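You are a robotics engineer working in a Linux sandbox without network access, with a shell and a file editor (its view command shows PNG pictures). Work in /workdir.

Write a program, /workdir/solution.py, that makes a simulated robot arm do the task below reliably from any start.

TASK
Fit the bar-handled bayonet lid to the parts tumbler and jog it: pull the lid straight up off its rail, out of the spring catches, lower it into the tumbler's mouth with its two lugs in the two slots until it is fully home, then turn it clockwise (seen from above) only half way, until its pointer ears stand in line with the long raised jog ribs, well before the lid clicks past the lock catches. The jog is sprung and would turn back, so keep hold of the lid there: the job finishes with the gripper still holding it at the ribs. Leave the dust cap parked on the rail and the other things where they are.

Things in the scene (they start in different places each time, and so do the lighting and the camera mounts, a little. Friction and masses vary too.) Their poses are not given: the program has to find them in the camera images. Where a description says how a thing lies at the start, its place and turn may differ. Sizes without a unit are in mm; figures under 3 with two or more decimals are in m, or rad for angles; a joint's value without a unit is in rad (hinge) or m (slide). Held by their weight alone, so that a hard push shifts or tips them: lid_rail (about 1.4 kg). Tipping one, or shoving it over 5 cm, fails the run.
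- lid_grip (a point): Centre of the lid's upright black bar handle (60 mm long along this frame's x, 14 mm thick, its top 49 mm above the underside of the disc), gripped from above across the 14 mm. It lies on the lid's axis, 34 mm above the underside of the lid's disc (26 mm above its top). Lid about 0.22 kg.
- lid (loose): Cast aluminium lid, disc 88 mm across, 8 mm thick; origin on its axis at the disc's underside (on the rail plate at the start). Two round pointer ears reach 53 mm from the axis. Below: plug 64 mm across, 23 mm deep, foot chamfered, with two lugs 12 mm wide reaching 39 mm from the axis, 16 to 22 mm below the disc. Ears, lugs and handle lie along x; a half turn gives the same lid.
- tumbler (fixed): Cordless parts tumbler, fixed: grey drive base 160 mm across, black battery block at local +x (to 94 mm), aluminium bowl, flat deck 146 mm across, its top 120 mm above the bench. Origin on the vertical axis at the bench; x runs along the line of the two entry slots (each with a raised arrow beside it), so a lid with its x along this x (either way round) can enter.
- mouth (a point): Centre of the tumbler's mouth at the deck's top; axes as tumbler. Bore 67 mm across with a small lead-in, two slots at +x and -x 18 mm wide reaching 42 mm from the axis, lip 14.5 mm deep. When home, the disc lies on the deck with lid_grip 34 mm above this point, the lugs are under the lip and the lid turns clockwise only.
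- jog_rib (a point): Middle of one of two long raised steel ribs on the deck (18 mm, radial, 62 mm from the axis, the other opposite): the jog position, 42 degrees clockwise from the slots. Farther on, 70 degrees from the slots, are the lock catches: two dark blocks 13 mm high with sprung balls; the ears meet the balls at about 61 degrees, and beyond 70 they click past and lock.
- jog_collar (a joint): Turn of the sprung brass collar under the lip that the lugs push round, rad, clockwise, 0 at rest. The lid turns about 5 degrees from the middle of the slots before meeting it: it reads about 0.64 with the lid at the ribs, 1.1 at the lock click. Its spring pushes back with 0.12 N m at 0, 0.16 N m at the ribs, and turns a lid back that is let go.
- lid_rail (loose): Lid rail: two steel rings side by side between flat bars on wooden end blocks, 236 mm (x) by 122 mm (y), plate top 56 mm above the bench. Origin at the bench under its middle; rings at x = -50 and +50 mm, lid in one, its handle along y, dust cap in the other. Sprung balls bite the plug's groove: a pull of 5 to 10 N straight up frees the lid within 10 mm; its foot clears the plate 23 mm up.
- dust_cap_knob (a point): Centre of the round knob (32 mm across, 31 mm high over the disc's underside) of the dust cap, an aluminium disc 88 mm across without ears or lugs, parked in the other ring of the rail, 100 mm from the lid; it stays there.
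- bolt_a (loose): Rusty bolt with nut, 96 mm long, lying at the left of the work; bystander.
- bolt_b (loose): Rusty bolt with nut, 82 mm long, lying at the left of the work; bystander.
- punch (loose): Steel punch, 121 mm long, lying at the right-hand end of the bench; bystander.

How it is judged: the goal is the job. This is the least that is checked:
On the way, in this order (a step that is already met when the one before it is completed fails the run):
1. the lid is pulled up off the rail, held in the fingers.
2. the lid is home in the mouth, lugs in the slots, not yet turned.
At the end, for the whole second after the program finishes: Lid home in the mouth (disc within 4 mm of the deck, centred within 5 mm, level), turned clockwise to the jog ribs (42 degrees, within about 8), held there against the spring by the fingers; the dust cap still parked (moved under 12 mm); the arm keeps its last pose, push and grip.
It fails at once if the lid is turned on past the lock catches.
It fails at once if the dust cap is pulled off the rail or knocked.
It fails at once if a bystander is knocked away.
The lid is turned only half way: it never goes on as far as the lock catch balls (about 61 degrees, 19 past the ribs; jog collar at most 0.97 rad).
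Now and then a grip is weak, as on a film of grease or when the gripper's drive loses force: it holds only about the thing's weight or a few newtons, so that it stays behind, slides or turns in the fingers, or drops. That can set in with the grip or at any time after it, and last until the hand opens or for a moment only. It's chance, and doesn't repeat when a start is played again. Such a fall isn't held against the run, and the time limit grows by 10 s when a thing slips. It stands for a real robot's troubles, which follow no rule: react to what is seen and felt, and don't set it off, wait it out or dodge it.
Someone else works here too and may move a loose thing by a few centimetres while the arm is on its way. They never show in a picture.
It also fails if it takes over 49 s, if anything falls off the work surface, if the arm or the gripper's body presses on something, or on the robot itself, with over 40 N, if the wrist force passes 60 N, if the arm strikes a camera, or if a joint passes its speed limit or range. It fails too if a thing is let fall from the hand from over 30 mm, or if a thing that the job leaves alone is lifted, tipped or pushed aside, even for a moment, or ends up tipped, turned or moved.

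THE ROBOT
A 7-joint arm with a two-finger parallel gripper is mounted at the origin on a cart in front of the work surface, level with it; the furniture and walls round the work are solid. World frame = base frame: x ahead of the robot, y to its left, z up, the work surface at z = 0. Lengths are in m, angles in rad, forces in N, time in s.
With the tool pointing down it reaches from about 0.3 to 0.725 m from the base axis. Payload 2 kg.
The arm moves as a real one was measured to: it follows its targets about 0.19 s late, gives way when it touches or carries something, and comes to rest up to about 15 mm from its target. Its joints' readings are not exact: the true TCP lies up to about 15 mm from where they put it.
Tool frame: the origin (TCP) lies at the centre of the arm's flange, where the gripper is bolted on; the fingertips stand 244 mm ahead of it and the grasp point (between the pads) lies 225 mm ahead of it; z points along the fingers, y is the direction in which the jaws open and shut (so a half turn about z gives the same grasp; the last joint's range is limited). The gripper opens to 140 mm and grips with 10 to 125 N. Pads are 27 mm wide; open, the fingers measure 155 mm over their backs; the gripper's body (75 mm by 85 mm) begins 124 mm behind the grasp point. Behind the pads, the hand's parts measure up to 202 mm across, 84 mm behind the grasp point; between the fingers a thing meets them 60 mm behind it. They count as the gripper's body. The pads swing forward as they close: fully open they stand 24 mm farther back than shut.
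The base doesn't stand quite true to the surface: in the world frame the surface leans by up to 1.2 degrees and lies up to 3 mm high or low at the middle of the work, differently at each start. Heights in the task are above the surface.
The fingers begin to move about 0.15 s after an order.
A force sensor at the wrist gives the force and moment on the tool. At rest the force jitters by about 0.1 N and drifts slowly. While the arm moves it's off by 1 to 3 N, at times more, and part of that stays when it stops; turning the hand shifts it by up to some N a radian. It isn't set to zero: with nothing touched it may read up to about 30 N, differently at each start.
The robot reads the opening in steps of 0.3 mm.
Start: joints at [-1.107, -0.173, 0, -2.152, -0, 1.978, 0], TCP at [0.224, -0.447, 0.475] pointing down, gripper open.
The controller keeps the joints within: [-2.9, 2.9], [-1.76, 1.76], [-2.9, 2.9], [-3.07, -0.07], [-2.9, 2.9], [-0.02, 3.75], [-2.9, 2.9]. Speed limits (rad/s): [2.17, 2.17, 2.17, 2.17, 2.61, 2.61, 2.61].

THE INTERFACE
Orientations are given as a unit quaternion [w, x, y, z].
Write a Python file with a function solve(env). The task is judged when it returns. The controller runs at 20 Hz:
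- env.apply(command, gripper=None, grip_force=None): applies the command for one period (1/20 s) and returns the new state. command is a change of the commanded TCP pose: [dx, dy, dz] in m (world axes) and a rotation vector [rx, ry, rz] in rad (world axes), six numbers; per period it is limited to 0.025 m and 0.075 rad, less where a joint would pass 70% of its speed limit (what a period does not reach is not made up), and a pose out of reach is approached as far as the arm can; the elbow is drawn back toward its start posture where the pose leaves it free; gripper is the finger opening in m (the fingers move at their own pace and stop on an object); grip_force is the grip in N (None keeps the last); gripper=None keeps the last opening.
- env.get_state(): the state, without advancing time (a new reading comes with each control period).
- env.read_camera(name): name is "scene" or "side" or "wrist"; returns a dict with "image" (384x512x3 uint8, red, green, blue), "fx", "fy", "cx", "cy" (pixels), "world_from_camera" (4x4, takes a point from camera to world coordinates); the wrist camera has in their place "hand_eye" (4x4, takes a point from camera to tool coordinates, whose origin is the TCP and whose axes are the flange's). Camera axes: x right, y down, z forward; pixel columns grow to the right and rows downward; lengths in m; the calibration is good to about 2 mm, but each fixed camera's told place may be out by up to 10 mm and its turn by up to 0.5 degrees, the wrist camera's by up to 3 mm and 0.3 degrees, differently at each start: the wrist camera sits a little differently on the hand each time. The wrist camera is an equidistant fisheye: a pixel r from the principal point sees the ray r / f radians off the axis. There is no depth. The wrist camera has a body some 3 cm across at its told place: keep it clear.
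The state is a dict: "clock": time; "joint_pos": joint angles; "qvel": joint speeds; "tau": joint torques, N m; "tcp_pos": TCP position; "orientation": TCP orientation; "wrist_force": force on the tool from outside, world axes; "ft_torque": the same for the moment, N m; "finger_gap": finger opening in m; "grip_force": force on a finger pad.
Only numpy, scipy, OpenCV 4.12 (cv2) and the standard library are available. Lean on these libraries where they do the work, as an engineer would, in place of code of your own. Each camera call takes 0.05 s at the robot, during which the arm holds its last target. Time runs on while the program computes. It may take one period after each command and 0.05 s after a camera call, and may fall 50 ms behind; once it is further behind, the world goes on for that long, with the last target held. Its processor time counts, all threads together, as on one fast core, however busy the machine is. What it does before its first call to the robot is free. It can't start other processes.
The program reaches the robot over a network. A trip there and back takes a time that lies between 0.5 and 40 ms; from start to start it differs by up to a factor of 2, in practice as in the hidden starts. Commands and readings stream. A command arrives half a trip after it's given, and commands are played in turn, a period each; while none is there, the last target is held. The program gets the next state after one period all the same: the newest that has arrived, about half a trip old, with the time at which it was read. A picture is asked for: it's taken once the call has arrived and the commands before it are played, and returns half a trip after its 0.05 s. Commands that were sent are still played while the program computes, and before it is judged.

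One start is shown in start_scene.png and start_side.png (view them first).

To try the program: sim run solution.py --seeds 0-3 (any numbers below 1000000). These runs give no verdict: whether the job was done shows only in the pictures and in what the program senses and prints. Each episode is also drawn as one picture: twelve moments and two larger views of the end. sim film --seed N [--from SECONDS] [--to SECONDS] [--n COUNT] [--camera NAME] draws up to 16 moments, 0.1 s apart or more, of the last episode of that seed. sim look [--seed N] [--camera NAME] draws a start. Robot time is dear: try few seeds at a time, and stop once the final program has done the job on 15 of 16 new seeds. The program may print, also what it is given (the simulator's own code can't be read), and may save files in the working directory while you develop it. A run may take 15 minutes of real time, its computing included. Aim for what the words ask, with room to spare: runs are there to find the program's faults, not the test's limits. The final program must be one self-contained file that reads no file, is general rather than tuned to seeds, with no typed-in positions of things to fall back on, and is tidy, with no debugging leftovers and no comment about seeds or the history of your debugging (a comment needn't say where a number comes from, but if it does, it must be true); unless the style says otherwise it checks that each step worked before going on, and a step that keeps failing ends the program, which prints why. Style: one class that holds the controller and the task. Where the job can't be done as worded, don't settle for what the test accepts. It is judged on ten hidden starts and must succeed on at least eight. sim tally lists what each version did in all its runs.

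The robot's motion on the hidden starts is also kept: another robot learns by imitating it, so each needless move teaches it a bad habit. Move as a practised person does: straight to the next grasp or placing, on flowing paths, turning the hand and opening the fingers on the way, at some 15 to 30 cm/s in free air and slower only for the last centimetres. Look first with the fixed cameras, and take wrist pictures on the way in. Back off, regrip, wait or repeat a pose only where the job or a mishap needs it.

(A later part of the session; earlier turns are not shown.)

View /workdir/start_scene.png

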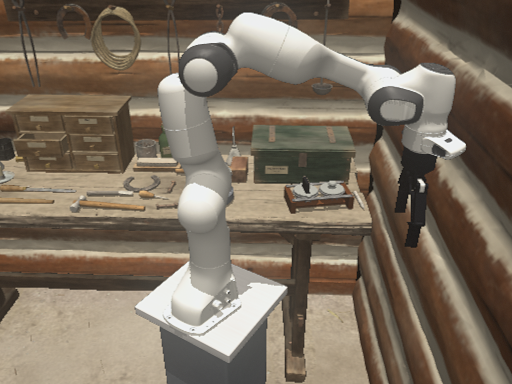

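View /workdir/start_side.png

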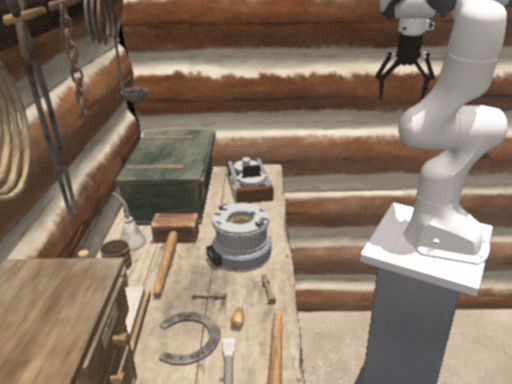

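```bash
cd /workdir; sed -i 's/@GRASP/@HAND/' an.py; python3 an.py 59065 4.2 20 2; python3 an.py 44632 4 9.5 2
```

View /workdir/v.png

```text
== 59065
0.33 --- survey (array([420.7, 354.6,  56.0]), np.float32(0.7181414), array([610.5,  -1.9, 120.0]), np.float32(0.4262864))
0.33 --- grasp 
3.04 lid [438.9 351.8  53.5] yaw 30.6 tilt [-0.2  0.2] s 0.84 | 0.29337835748347796
3.73 lid [440.4 355.1  54.9] yaw 28.3 tilt [-0.3  0.2] s 0.65 | 0.1096121814421297
3.96 lid [439.5 355.8  55.6] yaw 28.2 tilt [-0.4  0.4] s 0.71 | 0.06196270925722758
4.22 lid [437.5 356.9  56.5] yaw 28.5 tilt [-0.3  0.3] s 0.74 | 0.02591877024400502
4.33    [441.6 358.0 110.9] y28.9 e[ 3.0  2.1 12.2  0.3  0.9  0.4] tr[ 1.7  4.5 -1.5 -0.1 -0.6 -0.2] F[0.0 0.0 0.0] M[0.0 0.0 0.0] g60.0 0
4.42    [440.1 358.3 103.4] y28.8 e[ 2.0  2.0 10.2  0.2  0.8  0.2] tr[ 1.0  3.3 -1.1 -0.2 -0.9 -0.3] F[-0.1 -0.7  1.1] M[ 2.9 -0.9 -0.4] g60.0 0
4.53    [438.7 358.6  98.4] y28.6 e[0.9 2.1 8.1 0.1 0.4 0.1] tr[ 0.7  2.0 -0.7 -0.3 -1.2 -0.4] F[1.0 0.6 1.0] M[4.5 2.1 0.7] g60.0 0
4.62    [437.4 358.7  94.1] y28.5 e[-0.1  1.9  3.6 -0.0  0.0  0.0] tr[ 0.7  0.6 -0.6 -0.3 -1.4 -0.5] F[0.4 0.2 0.9] M[6.6 4.7 0.1] g60.0 0
4.72    [436.5 357.9  91.1] y28.5 e[-1.0  1.1  0.6 -0.1 -0.1  0.0] tr[ 1.2 -0.5 -1.1 -0.3 -1.4 -0.5] F[-0.3  0.4  0.8] M[8.0 8.4 1.0] g54.0 0
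4.83    [437.3 356.2  89.7] y28.4 e[-0.2 -0.6 -0.8 -0.3 -0.2 -0.1] tr[ 1.7 -0.9 -1.2 -0.2 -1.3 -0.5] F[-0.1  0.8  0.5] M[ 6.5  6.6 -0.0] g29.4 0
4.92 --- pull 
4.92    [437.7 357.7  89.7] y28.3 e[ 0.3  0.8 -0.8 -0.1 -0.3 -0.2] tr[ 1.8 -0.8 -1.0 -0.1 -1.3 -0.4] F[-0.2 -0.5  5.0] M[-44.2 -13.7   6.4] g12.3 61
5.03    [438.7 357.0  89.7] y28.3 e[ 0.9 -0.7 -5.0 -0.1 -0.1 -0.0] tr[ 1.6 -1.1  0.3  0.2 -0.8 -0.2] F[-0.8  0.6  3.3] M[28.7 38.4 -1.7] g12.3 60
5.12    [439.2 356.4  89.9] y28.3 e[ 1.4 -1.3 -9.8 -0.2 -0.2 -0.1] tr[ 1.1 -0.7  0.3  0.3 -0.8 -0.2] F[-1.3  0.7  1.2] M[32.7 60.0 -0.3] g12.3 60
5.22    [439.1 356.6  90.1] y28.2 e[  1.4  -1.1 -14.6  -0.2  -0.3  -0.1] tr[ 0.5 -0.2  0.7  0.4 -0.7 -0.1] F[-1.2  0.8 -1.1] M[15.3 45.7 -0.3] g12.3 60
5.33    [438.9 357.2  90.9] y28.0 e[  1.2  -0.5 -18.9  -0.1  -0.3  -0.3] tr[-0.1  0.2  3.1  0.4 -0.5 -0.1] F[-1.7  0.5 -1.6] M[15.8 40.2  0.3] g12.3 60
5.42    [439.3 358.5  93.9] y28.0 e[  1.5   0.8 -20.8   0.2  -0.3  -0.3] tr[-0.6  0.3  7.2  0.5 -0.4  0.1] F[-0.6  0.5 -4.7] M[28.9 18.3 -0.2] g12.3 59
5.53    [439.7 358.7 100.2] y28.1 e[  2.0   1.1 -19.5   0.3  -0.4  -0.2] tr[-1.3 -0.1 11.7  0.4 -0.3  0.2] F[-0.2  0.6 -1.6] M[13.9 24.9  0.9] g12.3 60
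5.65 held [440.6 355.0  76.7] yaw 28.0 tilt [-0.6 -0.1] s 0.73 | [ -0.9  -2.2 -31.3] yaw -0.1 tilt [ 0.0 -0.1]
5.65 --- carry 
5.70    [441.2 356.2 120.2] y28.2 e[ 3.5 -1.4 -6.5 -0.0 -0.5 -0.1] tr[-2.2 -0.2 14.0  0.3 -0.1  0.3] F[-0.7 -0.3 -1.5] M[ 3.0  6.1 -0.3] g12.3 60
5.80    [442.2 356.5 130.2] y28.2 e[  4.4  -1.2 -10.0   0.0  -0.8  -0.1] tr[-3.0  0.1 13.2  0.3  0.0  0.3] F[ 0.3  0.2 -0.5] M[ 5.7  2.7 -0.2] g12.3 60
5.90    [441.3 356.9 136.0] y28.2 e[  3.5  -0.7 -23.7   0.1  -0.8  -0.1] tr[-3.6  0.2 12.0  0.3  0.1  0.3] F[-1.0  0.8 -1.8] M[6.7 7.7 0.3] g12.3 60
6.00    [439.5 356.5 143.3] y28.2 e[  1.3  -0.2 -40.8  -0.1  -0.5  -0.2] tr[-3.9  0.3 11.2  0.3  0.2  0.3] F[-1.8 -0.9 -2.1] M[ 4.3 11.6  0.5] g12.3 60
6.10    [439.0 355.8 157.4] y28.2 e[ -6.6  14.6 -43.9  -0.3  -0.2  -1.6] tr[-4.1  0.5 10.9  0.3  0.2  0.3] F[-0.9  1.2 -2.7] M[10.7 13.7 -0.3] g12.3 60
6.20    [441.4 352.9 178.3] y28.8 e[-14.5  33.1 -30.5  -0.4  -0.2  -2.9] tr[-4.2  0.7 11.0  0.3  0.2  0.3] F[-2.0  3.5 -0.6] M[33.3 19.8  0.6] g12.3 60
6.30    [448.8 342.1 199.0] y30.1 e[-17.8  44.7 -13.1  -0.3  -0.5  -3.6] tr[-4.6  1.0 11.3  0.4  0.3  0.3] F[-0.2  1.8 -0.8] M[31.1 15.4  1.2] g12.3 60
6.40    [459.2 323.1 212.9] y31.7 e[-18.1  48.2  -0.3  -0.2  -0.8  -4.1] tr[-4.9  1.0 11.3  0.4  0.3  0.3] F[-0.7  3.1  1.0] M[16.4 13.0  1.1] g12.3 60
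6.50    [471.4 299.8 220.0] y33.4 e[-16.8  47.5   6.7  -0.2  -0.9  -4.3] tr[-5.4  0.9 10.7  0.4  0.4  0.3] F[-0.2 -0.4 -1.1] M[ 7.1 10.6  0.4] g12.3 60
6.60    [484.2 275.4 221.4] y35.2 e[-14.8  45.6   8.1  -0.2  -0.8  -4.5] tr[-6.0  0.9  9.9  0.4  0.5  0.3] F[-0.5  0.7 -1.6] M[3.0 2.5 0.5] g12.3 60
6.70    [495.2 250.8 219.3] y37.2 e[-14.6  43.5   6.0  -0.3  -0.5  -4.6] tr[-6.7  1.2  9.2  0.4  0.5  0.3] F[-2.5 -2.9 -0.1] M[ 0.8 -1.3  0.7] g12.3 60
6.82 held [502.2 232.0 186.6] yaw 38.4 tilt [-0.4  0.4] s 0.75 | [ -1.0  -2.2 -31.1] yaw -0.0 tilt [ 0.0 -0.1]
6.82 deck [621.5  -7.8 128.1] yaw 62.1 tilt [-0.2  0.2] s 0.83 | False
6.87    [510.5 210.6 216.2] y40.7 e[-17.6  39.5   1.0  -0.5  -0.1  -4.4] tr[-7.0  1.3  9.0  0.5  0.5  0.3] F[ 1.1  1.3 -1.8] M[-3.8 -2.3  3.9] g12.3 60
6.97    [518.9 188.7 216.1] y42.4 e[-21.9  40.7  -1.7  -0.5  -0.1  -5.1] tr[-7.3  1.6  8.8  0.5  0.5  0.4] F[-2.3  1.9 -0.2] M[6.4 1.7 0.8] g12.3 60
7.07    [526.8 167.0 216.7] y44.7 e[-26.3  42.0  -2.6  -0.5  -0.2  -5.0] tr[-7.2  1.6  8.6  0.5  0.5  0.5] F[-0.2  0.1 -1.7] M[5.7 5.2 1.9] g12.3 60
7.17    [536.2 143.9 219.0] y47.1 e[-32.0  48.3  -1.1  -0.4  -0.4  -5.5] tr[-7.1  1.9  8.5  0.6  0.6  0.5] F[-1.9  2.8 -1.9] M[1.4 5.8 2.6] g12.3 60
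7.24 held [540.1 135.6 188.4] yaw 47.6 tilt [-0.4  0.4] s 0.80 | [ -0.9  -2.1 -31.4] yaw -0.1 tilt [ 0.0 -0.2]
7.24 deck [621.6 -10.0 126.6] yaw 62.2 tilt [-0.0  0.1] s 0.82 | True
7.34    [554.8 102.3 223.9] y50.8 e[-28.4  36.5   4.2  -0.3  -0.6  -4.5] tr[-6.8  2.4  8.3  0.6  0.6  0.5] F[-1.9 -1.2 -0.7] M[-21.8  -3.6   1.4] g12.3 60
7.44    [564.2  82.5 224.8] y52.8 e[-31.4  41.7   6.7  -0.3  -0.6  -4.9] tr[-6.1  2.7  7.9  0.6  0.6  0.5] F[-1.4  1.7  0.3] M[-2.5  8.4  4.2] g12.3 60
7.51 held [567.4  77.0 193.0] yaw 53.1 tilt [-0.6  0.3] s 0.65 | [ -0.9  -2.0 -31.8] yaw -0.1 tilt [ 0.0 -0.2]
7.51 deck [621.1 -11.0 126.0] yaw 62.2 tilt [-0.1  0.2] s 0.86 | True
7.61    [581.4  49.4 223.4] y56.2 e[-23.3  27.6   8.0  -0.3  -0.5  -3.2] tr[-5.0  3.2  7.3  0.7  0.7  0.6] F[-1.0 -0.4 -2.2] M[-19.9  -4.7   3.4] g12.3 60
7.71    [590.1  32.9 220.8] y57.7 e[-19.9  22.2   8.3  -0.3  -0.4  -2.7] tr[-2.6  3.2  6.3  0.7  0.8  0.7] F[-0.8 -0.1 -0.8] M[-12.3   0.2   4.2] g12.3 60
7.81    [598.4  19.6 217.5] y59.2 e[-16.9  19.8   9.6  -0.2  -0.2  -2.2] tr[-0.7  3.6  5.5  0.8  0.9  0.9] F[-1.9  1.2  0.4] M[-11.6   0.0   5.0] g12.3 60
7.88 held [602.0  14.6 185.0] yaw 59.4 tilt [-0.1  0.2] s 0.67 | [ -1.1  -2.2 -31.5] yaw -0.1 tilt [ 0.0 -0.3]
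7.88 deck [620.6 -12.0 125.2] yaw 62.0 tilt [0.1 0.0] s 0.91 | True
7.98    [611.2   2.5 209.7] y61.1 e[-7.1  9.7  8.4 -0.2  0.1 -0.8] tr[0.1 4.5 5.4 0.9 0.9 0.8] F[-0.9 -0.0 -0.2] M[-17.4 -11.3   3.8] g12.3 60
8.08    [614.7  -2.7 205.1] y61.7 e[-4.4  6.8  9.2 -0.2  0.3 -0.4] tr[1.0 4.7 5.4 0.9 0.9 0.8] F[-1.3  0.9 -0.8] M[-10.7  -7.8   4.9] g12.3 60
8.13 --- insert 
8.18    [616.0  -5.9 200.6] y62.1 e[-3.0  4.1  7.1 -0.1  0.7  0.0] tr[1.8 4.7 5.6 1.0 0.7 0.8] F[-0.7  0.8 -1.4] M[-7.5 -9.7  5.8] g12.3 60
8.28    [615.6  -8.0 196.5] y62.3 e[-3.4  2.0  3.8 -0.1  1.0  0.2] tr[3.0 4.1 5.6 1.1 0.3 0.7] F[-2.2  1.1 -1.3] M[-8.4 -1.5  5.0] g12.3 60
8.38    [615.4  -9.5 194.3] y62.3 e[-3.6  0.5  2.4 -0.0  1.2  0.2] tr[ 4.8  3.6  5.6  1.1 -0.2  0.6] F[-1.7  0.6 -1.1] M[-7.1 -0.1  5.5] g12.3 60
8.48    [618.0 -10.6 194.4] y62.2 e[-1.0 -0.6  3.3 -0.0  0.8  0.1] tr[ 6.3  3.5  5.6  1.1 -0.7  0.5] F[-1.1  1.2 -1.9] M[-8.0 -2.9  4.7] g12.3 60
8.58    [621.6 -11.0 195.3] y62.2 e[ 2.6 -1.0  8.2 -0.0  0.1  0.1] tr[ 6.4  3.8  5.6  1.1 -1.0  0.5] F[-1.1  1.3 -1.3] M[-8.8 -6.9  4.5] g12.3 60
8.68    [623.5 -10.5 194.9] y62.2 e[ 4.4 -0.5  8.6  0.0 -0.2  0.1] tr[ 4.8  4.3  5.6  1.1 -1.0  0.4] F[-1.0  0.9 -1.0] M[-6.5 -7.5  5.0] g12.3 60
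8.78    [622.4  -9.7 192.4] y62.3 e[ 3.4  0.4  6.9  0.0 -0.1  0.2] tr[ 2.6  4.4  5.6  1.1 -0.9  0.3] F[-0.8  1.1 -1.5] M[-4.5 -2.5  4.7] g12.3 60
8.88    [620.0  -8.9 189.7] y62.3 e[1.0 1.1 5.0 0.1 0.2 0.3] tr[ 1.2  4.2  5.6  1.1 -0.9  0.2] F[-1.7  0.6 -1.2] M[-4.2  1.3  4.3] g12.3 60
8.95 held [621.1 -10.2 157.0] yaw 62.2 tilt [ 0.3 -0.1] s 0.60 | [ -0.5  -1.8 -32.3] yaw -0.1 tilt [ 0.0 -0.4]
8.95 deck [620.4 -12.7 123.2] yaw 61.5 tilt [0.1 0.0] s 0.91 | True
9.05    [618.4  -9.1 186.7] y62.3 e[-0.4  1.6  6.0  0.1  0.3  0.7] tr[ 1.4  3.6  5.6  1.0 -1.0  0.1] F[-1.0  0.9 -1.7] M[-6.6  0.4  5.4] g12.3 60
9.15    [619.2 -10.0 185.6] y62.2 e[0.4 0.7 8.9 0.1 0.1 0.6] tr[ 1.6  3.3  5.6  1.0 -1.2 -0.0] F[-1.0  0.8 -0.4] M[-6.1 -3.7  3.7] g12.3 60
9.25    [620.0 -10.8 183.4] y62.1 e[ 1.1 -0.2 10.3  0.2 -0.1  0.5] tr[ 1.3  3.2  5.6  0.9 -1.2 -0.2] F[-0.5  1.1 -0.6] M[-9.3 -4.5  4.8] g12.3 60
9.35    [619.4 -11.1 180.2] y62.1 e[ 0.5 -0.5 11.0  0.2 -0.2  0.5] tr[ 0.8  3.3  5.6  0.8 -1.1 -0.5] F[-1.5  0.5 -1.0] M[-7.7 -2.3  4.5] g12.3 60
9.45    [617.8 -10.8 176.8] y62.0 e[-1.1 -0.2 11.5  0.2 -0.1  0.4] tr[ 0.8  3.5  5.6  0.8 -1.0 -0.7] F[-1.6  1.1 -1.2] M[-8.4  0.7  4.6] g12.3 60
9.55    [616.6 -10.0 173.5] y61.9 e[-2.3  0.7 12.2  0.2  0.0  0.2] tr[ 1.4  3.5  5.6  0.7 -1.0 -0.8] F[-1.1  1.5 -0.8] M[-7.1  3.1  5.0] g12.3 60
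9.65    [616.6  -9.1 170.1] y61.7 e[-2.3  1.5 12.7  0.2  0.0  0.1] tr[ 2.5  3.1  5.6  0.6 -1.0 -0.9] F[-1.2  0.6 -0.9] M[-5.3  1.6  4.4] g12.3 60
9.75    [617.6  -8.7 166.5] y61.6 e[-1.3  2.0 12.8  0.2 -0.0 -0.0] tr[ 2.5  3.1  5.6  0.4 -1.0 -0.9] F[-1.4  1.2 -0.3] M[-4.4 -0.8  6.0] g12.3 60
9.85    [618.6  -8.8 162.5] y61.6 e[-0.3  1.9 12.3  0.2 -0.1 -0.1] tr[ 2.5  3.1  5.6  0.3 -1.0 -0.9] F[-1.4  0.6 -0.7] M[-7.5 -2.3  4.4] g12.3 60
9.95    [619.1  -8.8 158.4] y61.5 e[ 0.3  1.9 12.1  0.2 -0.0 -0.1] tr[ 2.5  3.1  5.6  0.2 -1.0 -0.9] F[-1.4  0.7 -1.7] M[-8.1 -0.9  5.2] g12.3 60
10.05    [619.3  -8.5 154.5] y61.5 e[ 0.5  2.1 12.2  0.2  0.0 -0.1] tr[ 2.5  3.1  5.6  0.1 -1.0 -0.8] F[-0.3  1.1 -0.4] M[-6.7 -1.6  3.6] g12.3 60
10.15 --- jog 
10.15    [620.0  -8.1 152.2] y61.5 e[ 1.2  2.6 13.2  0.2 -0.1 -0.1] tr[ 2.5  3.1  5.6  0.0 -1.0 -0.8] F[-1.9  0.1  6.3] M[-60.0  48.1   3.5] g12.3 60
10.25    [620.3  -8.0 152.3] y61.5 e[ 1.5  2.6 13.3  0.2 -0.1  0.7] tr[ 2.5  3.1  5.6  0.0 -1.0 -0.8] F[-1.9  0.4  4.8] M[-40.5  54.6   4.4] g12.3 60
10.35    [620.4  -8.1 152.3] y61.3 e[ 1.5  2.6 13.3  0.2 -0.1  2.8] tr[ 2.5  3.1  5.6  0.0 -1.0 -0.7] F[-2.0  0.0  4.8] M[-45.5  52.6  12.2] g12.3 60
10.45    [620.4  -8.2 152.3] y60.3 e[ 1.6  2.5 13.3  0.3 -0.1  5.3] tr[ 2.5  3.1  5.6  0.0 -1.0 -0.5] F[-2.1  0.6  5.5] M[-43.1  54.1  12.3] g12.3 60
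10.55    [620.4  -8.0 152.3] y58.4 e[ 1.6  2.6 13.3  0.3 -0.2  7.7] tr[ 2.5  3.1  5.6  0.0 -1.0 -0.3] F[-4.1  0.9  6.0] M[ -4.3 132.7  25.0] g12.3 61
10.65    [620.3  -7.5 152.3] y55.6 e[ 1.5  3.2 13.2  0.3 -0.2  9.7] tr[ 2.5  3.1  5.6  0.0 -1.0 -0.3] F[-4.9  1.1  7.4] M[-21.3 169.4  26.4] g12.3 61
10.75    [620.3  -7.5 152.3] y51.6 e[ 1.5  3.2 13.2  0.3 -0.2 11.0] tr[ 2.5  3.1  5.6  0.0 -1.0 -0.5] F[-4.4  1.6  6.7] M[-15.0 149.3  24.4] g12.3 61
10.85    [620.3  -7.6 152.3] y46.7 e[ 1.5  3.1 13.2  0.3 -0.2 11.3] tr[ 2.5  3.1  5.6  0.0 -1.0 -1.0] F[-3.0  1.4  6.2] M[-49.5  70.3  23.5] g12.3 60
10.95    [620.5  -7.9 152.3] y41.3 e[ 1.6  2.7 13.3  0.3 -0.2 10.8] tr[ 2.5  3.1  5.6  0.0 -1.0 -1.3] F[-0.9  1.3  5.3] M[-30.1  45.1  22.7] g12.3 60
11.05    [620.6  -8.3 152.3] y35.9 e[ 1.8  2.4 13.3  0.3 -0.3  9.7] tr[ 2.5  3.1  5.6  0.0 -1.0 -1.6] F[-1.9  0.3  4.5] M[-24.3  37.3  22.0] g12.3 60
11.15    [620.7  -8.5 152.3] y30.9 e[ 1.9  2.1 13.3  0.2 -0.3  8.2] tr[ 2.5  3.1  5.6  0.0 -1.0 -1.8] F[-0.4 -0.2  2.8] M[-27.6  31.7  19.2] g12.3 60
11.25    [620.8  -8.8 152.3] y26.5 e[ 2.0  1.9 13.3  0.2 -0.3  6.1] tr[ 2.5  3.1  5.6  0.0 -1.0 -1.9] F[-0.2 -0.0  3.6] M[-27.3  29.6  18.5] g12.3 60
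11.35    [620.9  -9.0 152.3] y23.0 e[ 2.1  1.7 13.3  0.1 -0.4  3.4] tr[ 2.5  3.1  5.6  0.0 -1.0 -2.1] F[0.0 0.6 3.1] M[-28.6  27.5  18.8] g12.3 60
11.45    [621.0  -9.1 152.3] y20.6 e[ 2.1  1.6 13.3  0.1 -0.4  1.0] tr[ 2.5  3.1  5.6  0.0 -1.0 -2.2] F[-0.2 -1.0  3.0] M[-31.4  28.1  18.2] g12.3 60
11.57 held [621.3 -11.1 119.8] yaw 19.6 tilt [-0.4 -0.2] s 0.44 | [ -0.6  -1.8 -32.5] yaw -0.1 tilt [ 0.0 -0.3]
11.57 deck [618.3 -13.0 122.1] yaw 62.1 tilt [0.0 0.1] s 0.89 | True
== 44632
0.33 --- survey (array([538.6,  73.4,  56.0]), np.float32(0.663805), array([432.4, 383.6, 120.0]), np.float32(0.42767423))
0.33 --- grasp 
2.58 lid [567.4  38.2  56.2] yaw 42.0 tilt [ 0.1 -0.2] s 0.70 | 0.19775294491077633
2.96 lid [566.7  39.3  57.2] yaw 39.4 tilt [-0.1 -0.2] s 0.72 | 0.11185556967059818
3.18 lid [565.9  40.8  58.0] yaw 39.5 tilt [-0.3  0.1] s 0.66 | 0.0654235796388144
3.46 lid [564.7  42.3  58.4] yaw 39.9 tilt [-0.5  0.3] s 0.69 | 0.02790935544559392
4.06    [563.2  41.5  92.6] y39.6 e[-1.5 -0.9  0.2 -0.3 -0.0 -0.3] tr[ 0.8 -2.6 -2.1 -0.9 -0.9 -0.5] F[0.0 0.0 0.0] M[0.0 0.0 0.0] g43.9 0
4.16    [563.4  40.2  92.4] y39.5 e[-1.2 -2.1 -0.0 -0.4 -0.0 -0.3] tr[ 1.6 -2.0 -2.1 -0.7 -0.9 -0.4] F[ 0.3 -1.0 -0.3] M[-1.9 -2.8  0.2] g19.0 0
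4.21 --- pull 
4.26    [563.5  40.6  92.5] y39.6 e[-0.1  0.2 -2.6 -0.0  0.0  0.0] tr[ 3.5  0.9 -2.3 -0.1 -0.8  0.1] F[-0.7 -0.7  1.6] M[-24.8  31.6  -2.9] g12.0 59
4.36    [563.5  40.5  92.4] y39.6 e[-0.0  0.2 -7.6 -0.1  0.0  0.1] tr[ 3.5  0.8 -2.3 -0.1 -0.8  0.1] F[-1.2  0.2  2.2] M[ 3.5 39.0 -1.4] g12.0 59
4.46    [563.6  40.5  92.5] y39.7 e[  0.0   0.1 -12.5  -0.2  -0.0   0.1] tr[ 3.5  0.8 -2.2 -0.0 -0.8  0.1] F[-1.0  0.4 -0.0] M[17.1 38.6 -3.1] g12.0 59
4.56    [563.7  40.4  92.6] y39.7 e[  0.2  -0.0 -17.4  -0.3  -0.0   0.1] tr[ 3.5  0.7 -0.8  0.1 -0.8  0.0] F[-0.7  0.9 -2.0] M[27.2 41.6 -1.3] g13.0 33
4.66    [564.3  40.5  93.7] y39.6 e[  0.7   0.1 -21.4  -0.3  -0.1   0.0] tr[ 3.4  0.7  2.6  0.2 -0.7 -0.0] F[-1.3  0.2 -3.0] M[35.9 58.3 -1.9] g13.0 32
4.76    [565.5  41.2  97.8] y39.4 e[  1.9   0.9 -22.3  -0.1  -0.3  -0.2] tr[ 3.0  0.6  7.4  0.3 -0.7  0.0] F[-1.5  0.3 -3.2] M[42.6 51.0  2.8] g13.0 29
4.86    [566.3  41.5 106.4] y39.3 e[  2.7   1.2 -18.7  -0.0  -0.4  -0.2] tr[ 2.0  0.2 12.2  0.3 -0.5  0.1] F[-0.6  0.2 -2.9] M[46.2 47.2  2.8] g13.0 23
4.93 held [565.5  39.6  64.2] yaw 39.4 tilt [0.3 1.8] s 0.71 | [ -1.9  -0.5 -45.2] yaw 0.0 tilt [1.5 0.6]
5.03    [567.6  40.5 127.1] y39.4 e[ 3.2 -0.1  7.5 -0.1 -0.4 -0.1] tr[ 0.8 -0.2 12.7  0.3 -0.4  0.2] F[ 0.1 -0.0 -1.3] M[20.7 21.5 -0.2] g11.4 31
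5.18    [569.2  40.0 135.4] y39.4 e[ 4.5 -0.8 12.3 -0.1 -0.9 -0.1] tr[-1.9 -0.4  8.6  0.4  0.0  0.3] F[ 0.4 -0.7  0.9] M[ 1.6 -5.2  1.4] g0.0 0
5.28    [567.5  38.6 132.9] y39.4 e[ 2.6 -2.3 -2.8 -0.2 -0.6 -0.1] tr[-3.0 -0.1  5.4  0.4  0.2  0.3] F[ 0.6 -0.8 -0.7] M[-2.1  1.8 -0.0] g4.1 0
5.38    [566.5  37.5 131.0] y39.4 e[  1.0  -3.7 -23.1  -0.2  -0.4  -0.1] tr[-3.4  0.2  3.2  0.4  0.3  0.3] F[ 0.2 -0.1 -0.9] M[-3.0  2.3  0.4] g28.8 0
5.48    [566.4  37.3 133.4] y39.4 e[ -0.2  -4.7 -40.7  -0.3  -0.3  -0.1] tr[-3.6  0.7  2.4  0.5  0.4  0.4] F[-0.3 -0.9 -1.7] M[-3.2  1.8  0.2] g53.7 0
5.58    [566.5  37.9 143.8] y39.4 e[ -2.0  -5.4 -49.0  -0.4  -0.0  -0.0] tr[-3.8  1.2  2.8  0.5  0.4  0.4] F[-0.6 -0.4 -1.1] M[-2.7  0.8 -0.3] g60.0 0
5.68    [568.0  39.0 162.8] y39.4 e[ -2.9  -5.8 -45.1  -0.4   0.1  -0.1] tr[-4.1  1.8  4.6  0.6  0.4  0.4] F[1.1 0.5 0.3] M[-4.3 -0.3  0.4] g60.0 0
5.78    [570.2  40.8 185.9] y39.4 e[ -3.6  -6.0 -33.8  -0.4  -0.1  -0.1] tr[-4.5  2.5  6.6  0.6  0.4  0.4] F[ 0.9 -2.3  1.0] M[-1.7 -2.7  0.7] g60.0 0
5.88    [572.3  43.2 208.0] y39.4 e[ -5.1  -6.0 -20.8  -0.4  -0.4  -0.1] tr[-5.0  3.1  7.6  0.7  0.4  0.4] F[ 0.4 -1.8  2.2] M[-2.4 -1.9  0.7] g60.0 0
5.98    [574.0  46.0 225.2] y39.4 e[ -7.5  -5.9 -10.1  -0.3  -0.7  -0.0] tr[-5.5  3.5  6.6  0.8  0.6  0.5] F[0.8 0.3 1.9] M[-0.0  2.3  0.9] g60.0 0
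6.08    [575.8  48.8 235.8] y39.5 e[-10.2  -6.0  -3.1  -0.2  -0.7   0.1] tr[-5.5  3.7  3.8  0.9  0.8  0.5] F[0.4 0.7 0.0] M[-0.5 -1.0  0.7] g60.0 0
6.18    [577.2  51.2 241.0] y39.6 e[-12.7  -6.2   1.0  -0.2  -0.7   0.2] tr[-4.7  3.8  0.6  0.9  1.1  0.4] F[-0.3 -0.4  1.1] M[-3.5  4.2 -0.1] g60.0 0
6.31 fallen [567.8  37.9  77.1] yaw 38.6 tilt [-5.4 -5.8] s 0.73 | None
6.48 --- grasp 
6.53    [589.7  57.3 233.8] y40.0 e[ 2.1  2.2 -6.2 -0.2  0.6  0.6] tr[-3.4  4.0 -0.2  0.9  1.2  0.3] F[-0.2 -0.9 -0.3] M[-5.4 -9.0 -0.7] g60.0 0
6.61 lid [567.6  37.5  76.8] yaw 41.7 tilt [-4.8 -4.1] s 0.65 | 0.17379085776649758
6.71    [591.4  56.6 233.0] y39.7 e[12.6  9.0 -7.0 -1.1  1.7  0.2] tr[-4.0  3.7  1.8  0.9  1.1  0.1] F[ 0.4 -0.0 -0.0] M[-7.0  1.6 -0.8] g60.0 0
6.81    [590.9  55.2 235.5] y39.4 e[23.7 17.9 -4.5 -1.8  2.9 -0.7] tr[-4.7  3.5  3.1  0.9  1.0  0.1] F[ 1.3  0.0 -0.6] M[  1.7 -16.6  -1.8] g60.0 0
6.91    [585.3  50.5 238.6] y39.5 e[28.3 22.1 10.8 -2.0  3.9 -1.2] tr[-5.4  3.2  3.5  0.9  0.8  0.1] F[0.2 1.3 0.9] M[ -1.1 -10.1  -1.7] g60.0 0
7.03 lid [567.1  35.0  76.9] yaw 40.1 tilt [-5.9 -4.2] s 0.55 | 0.11781257248442575
7.08    [571.7  33.7 234.8] y40.2 e[15.3  5.1 46.6 -0.5  2.3 -0.4] tr[-5.8  3.1  3.6  0.9  0.8  0.1] F[ 0.3 -1.2  2.2] M[-31.1   2.6   1.1] g60.0 0
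7.18    [563.0  26.9 219.7] y40.3 e[ 4.4 -2.6 55.8 -0.4  2.3 -0.1] tr[-7.0  2.8  3.4  0.9  0.6  0.1] F[-1.2 -0.7  2.1] M[-34.4  21.2   1.6] g60.0 0
7.26 lid [561.9  32.4  80.3] yaw 40.8 tilt [-3.2 -2.4] s 0.65 | 0.06816574097708099
7.36    [556.0  26.8 180.6] y40.2 e[-4.4 -4.1 33.2  0.5  0.7 -0.3] tr[-7.5  3.2  1.9  0.9  0.4  0.2] F[ 0.4 -0.3 -1.2] M[-26.7  19.9   1.9] g60.0 0
7.46    [551.8  27.1 162.8] y40.2 e[-8.4 -3.7 28.4  0.8  0.3 -0.4] tr[-6.7  3.8  0.1  0.9  0.2  0.2] F[-0.4  0.6 -0.9] M[-29.9  19.6   0.8] g60.0 0
7.53 lid [562.4  34.2  71.0] yaw 39.4 tilt [-3.2  1.0] s 0.56 | 0.029527149100199462
7.63    [551.2  31.2 140.5] y40.6 e[-9.0 -2.1 19.1  2.4  0.2  0.5] tr[-4.5  4.1  0.1  0.8 -0.0  0.3] F[-0.3 -0.0 -1.7] M[-24.0  16.8   1.8] g60.0 0
7.73    [552.5  33.4 132.1] y40.8 e[-7.9 -0.6 18.9  3.2  0.2  1.1] tr[-1.5  3.8 -0.5  0.5 -0.2  0.3] F[-0.2  0.3 -0.3] M[-23.5  16.5   2.3] g60.0 0
7.83    [555.0  34.2 124.3] y40.7 e[-5.6 -0.1 17.0  2.7  0.0  1.2] tr[ 1.3  3.3 -1.2  0.1 -0.4  0.1] F[0.4 0.1 0.1] M[-19.8  12.9   1.4] g60.0 0
7.93    [557.1  35.5 115.9] y40.5 e[-3.3  0.7 11.0  2.2 -0.1  1.1] tr[ 3.5  2.7 -2.2 -0.4 -0.5 -0.2] F[0.3 1.4 0.1] M[-11.3  10.8   1.9] g60.0 0
8.03    [558.1  36.9 108.0] y40.1 e[-2.4  2.0  3.1  1.1 -0.0  0.7] tr[ 5.0  1.8 -2.9 -0.8 -0.5 -0.4] F[ 0.2 -0.7 -1.2] M[-3.6 12.0  2.1] g60.0 0
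8.13    [558.1  38.1 102.5] y39.6 e[-2.3  3.3 -2.4  0.1  0.2  0.2] tr[ 6.3  0.4 -2.6 -0.8 -0.6 -0.6] F[-0.1  0.0 -1.2] M[ 5.2 13.9  2.0] g60.0 0
8.23    [559.0  38.9 100.6] y39.4 e[-1.5  4.1 -4.3 -0.1  0.3 -0.0] tr[ 7.4 -1.4 -1.0 -0.8 -0.7 -0.6] F[ 0.0  0.4 -0.4] M[10.0 15.4  3.7] g60.0 0
8.33    [561.3  37.2 102.0] y39.2 e[ 0.8  2.4 -2.9 -0.1  0.1 -0.2] tr[ 7.8 -3.3  1.1 -0.8 -0.8 -0.6] F[ 0.2 -1.4  0.2] M[ 4.5 14.2  2.6] g60.0 0
8.43    [564.2  34.0 104.2] y38.9 e[ 3.7 -0.8 -0.7 -0.1 -0.2 -0.5] tr[ 7.1 -4.1  2.3 -0.7 -0.8 -0.5] F[-0.4 -1.0 -0.1] M[ 0.6 12.0  2.1] g60.0 0
8.53    [565.8  31.7 105.4] y38.7 e[ 5.3 -3.1  0.5 -0.2 -0.4 -0.8] tr[ 5.0 -3.4  2.4 -0.6 -0.7 -0.2] F[ 0.6 -0.2 -0.4] M[-1.6 10.9  2.1] g60.0 0
8.63    [565.8  31.5 105.5] y38.7 e[ 5.4 -3.3  0.5 -0.2 -0.4 -0.8] tr[ 2.3 -1.8  2.1 -0.6 -0.5  0.2] F[ 0.5 -0.7 -0.8] M[ 0.5 12.7  1.7] g43.9 0
8.73    [564.6  34.3 105.7] y39.0 e[ 4.1 -0.5  0.8 -0.1 -0.2 -0.5] tr[-0.4 -0.2  1.9 -0.5 -0.3  0.6] F[-1.2  1.0  0.8] M[28.4 93.5 11.6] g19.0 1
8.78 --- pull 
8.83    [564.2  37.4 106.8] y39.4 e[-0.4  1.0 -2.1 -0.0 -0.0  0.2] tr[-7.6 -0.1  0.0 -0.2  0.3  1.2] F[-0.1  0.2 -2.1] M[ 7.3 31.2  3.0] g11.1 59
8.93    [563.7  37.8 106.6] y39.6 e[-0.9  1.4 -7.3 -0.0  0.0  0.4] tr[-7.4 -0.6 -0.1 -0.2  0.3  1.1] F[0.1 0.2 0.3] M[29.3 14.7  1.7] g11.1 59
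9.03    [563.8  37.8 106.7] y39.6 e[ -0.8   1.3 -12.2  -0.0   0.0   0.4] tr[-7.0 -1.2 -0.1 -0.2  0.2  1.0] F[ 0.1 -0.2 -1.1] M[15.9 23.1  2.0] g11.1 59
9.13    [563.9  37.0 107.0] y39.6 e[ -0.7   0.6 -17.0  -0.0  -0.0   0.3] tr[-6.7 -1.8  1.1 -0.2  0.2  0.8] F[-0.0 -0.3 -2.8] M[ 8.7 31.9  3.5] g11.1 59
9.23    [563.3  35.7 108.2] y39.4 e[ -1.3  -0.7 -20.7  -0.1   0.0   0.2] tr[-6.3 -1.9  4.3 -0.2  0.2  0.7] F[ 0.2 -0.3 -4.8] M[-2.6 14.2  2.7] g11.1 59
9.33    [562.9  34.7 112.1] y39.4 e[ -1.6  -1.7 -21.8  -0.1   0.1   0.1] tr[-5.7 -1.4  8.9 -0.2  0.2  0.6] F[ 1.2  0.8 -5.8] M[53.9  0.9  9.0] g11.1 59
9.43    [563.5  35.4 120.6] y39.4 e[ -1.1  -1.0 -18.3  -0.2   0.0   0.2] tr[-5.0 -0.8 13.5 -0.1  0.2  0.5] F[ 0.3  1.4 -2.8] M[48.4 11.9  4.6] g11.1 59
9.51 held [565.6  37.9  90.4] yaw 39.3 tilt [ 0.2 -2.0] s 0.67 | [  1.9   2.5 -33.2] yaw -0.1 tilt [ 0.7 -5.0]
9.51 --- carry 
10.58 held [526.7 159.8 186.9] yaw 28.1 tilt [ 0.0 -2.3] s 0.62 | [  2.5   2.8 -34.6] yaw 0.0 tilt [ 0.7 -5.1]
10.58 deck [454.8 363.7 126.1] yaw -1.3 tilt [-0.4 -0.1] s 0.80 | False
10.91 held [497.0 221.7 173.3] yaw 19.3 tilt [-1.5  0.9] s 0.85 | [  3.6   1.6 -45.6] yaw -0.1 tilt [ 0.1 -1.5]
10.91 deck [454.9 365.5 127.5] yaw -1.0 tilt [-0.3 -0.2] s 0.85 | True
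11.23 held [476.2 276.0 182.2] yaw 10.4 tilt [-1.2  1.1] s 0.64 | [  3.7   1.5 -45.7] yaw -0.2 tilt [ 0.1 -1.5]
11.23 deck [455.4 365.7 129.8] yaw -1.0 tilt [-0.1 -0.0] s 0.94 | True
11.61 held [461.1 338.1 186.8] yaw 2.4 tilt [-0.7  0.3] s 0.71 | [  3.7   1.6 -45.6] yaw -0.2 tilt [ 0.1 -1.6]
11.61 deck [455.3 366.1 131.2] yaw -1.5 tilt [-0.0  0.0] s 0.96 | True
11.86 --- insert 
12.58 held [458.3 368.0 163.1] yaw -1.9 tilt [-0.1 -0.1] s 0.47 | [  3.9   1.3 -45.9] yaw -0.3 tilt [ 0.1 -1.6]
12.58 deck [454.4 367.0 130.3] yaw -1.7 tilt [ 0.0 -0.1] s 0.96 | True
13.68 --- jog 
15.11 held [456.9 364.7 127.1] yaw -43.5 tilt [-1.1 -0.3] s 0.59 | [  4.5   2.0 -46.9] yaw -0.2 tilt [ 0.1 -1.7]
15.11 deck [453.1 367.2 129.3] yaw -1.4 tilt [0.0 0.0] s 0.97 | True
```

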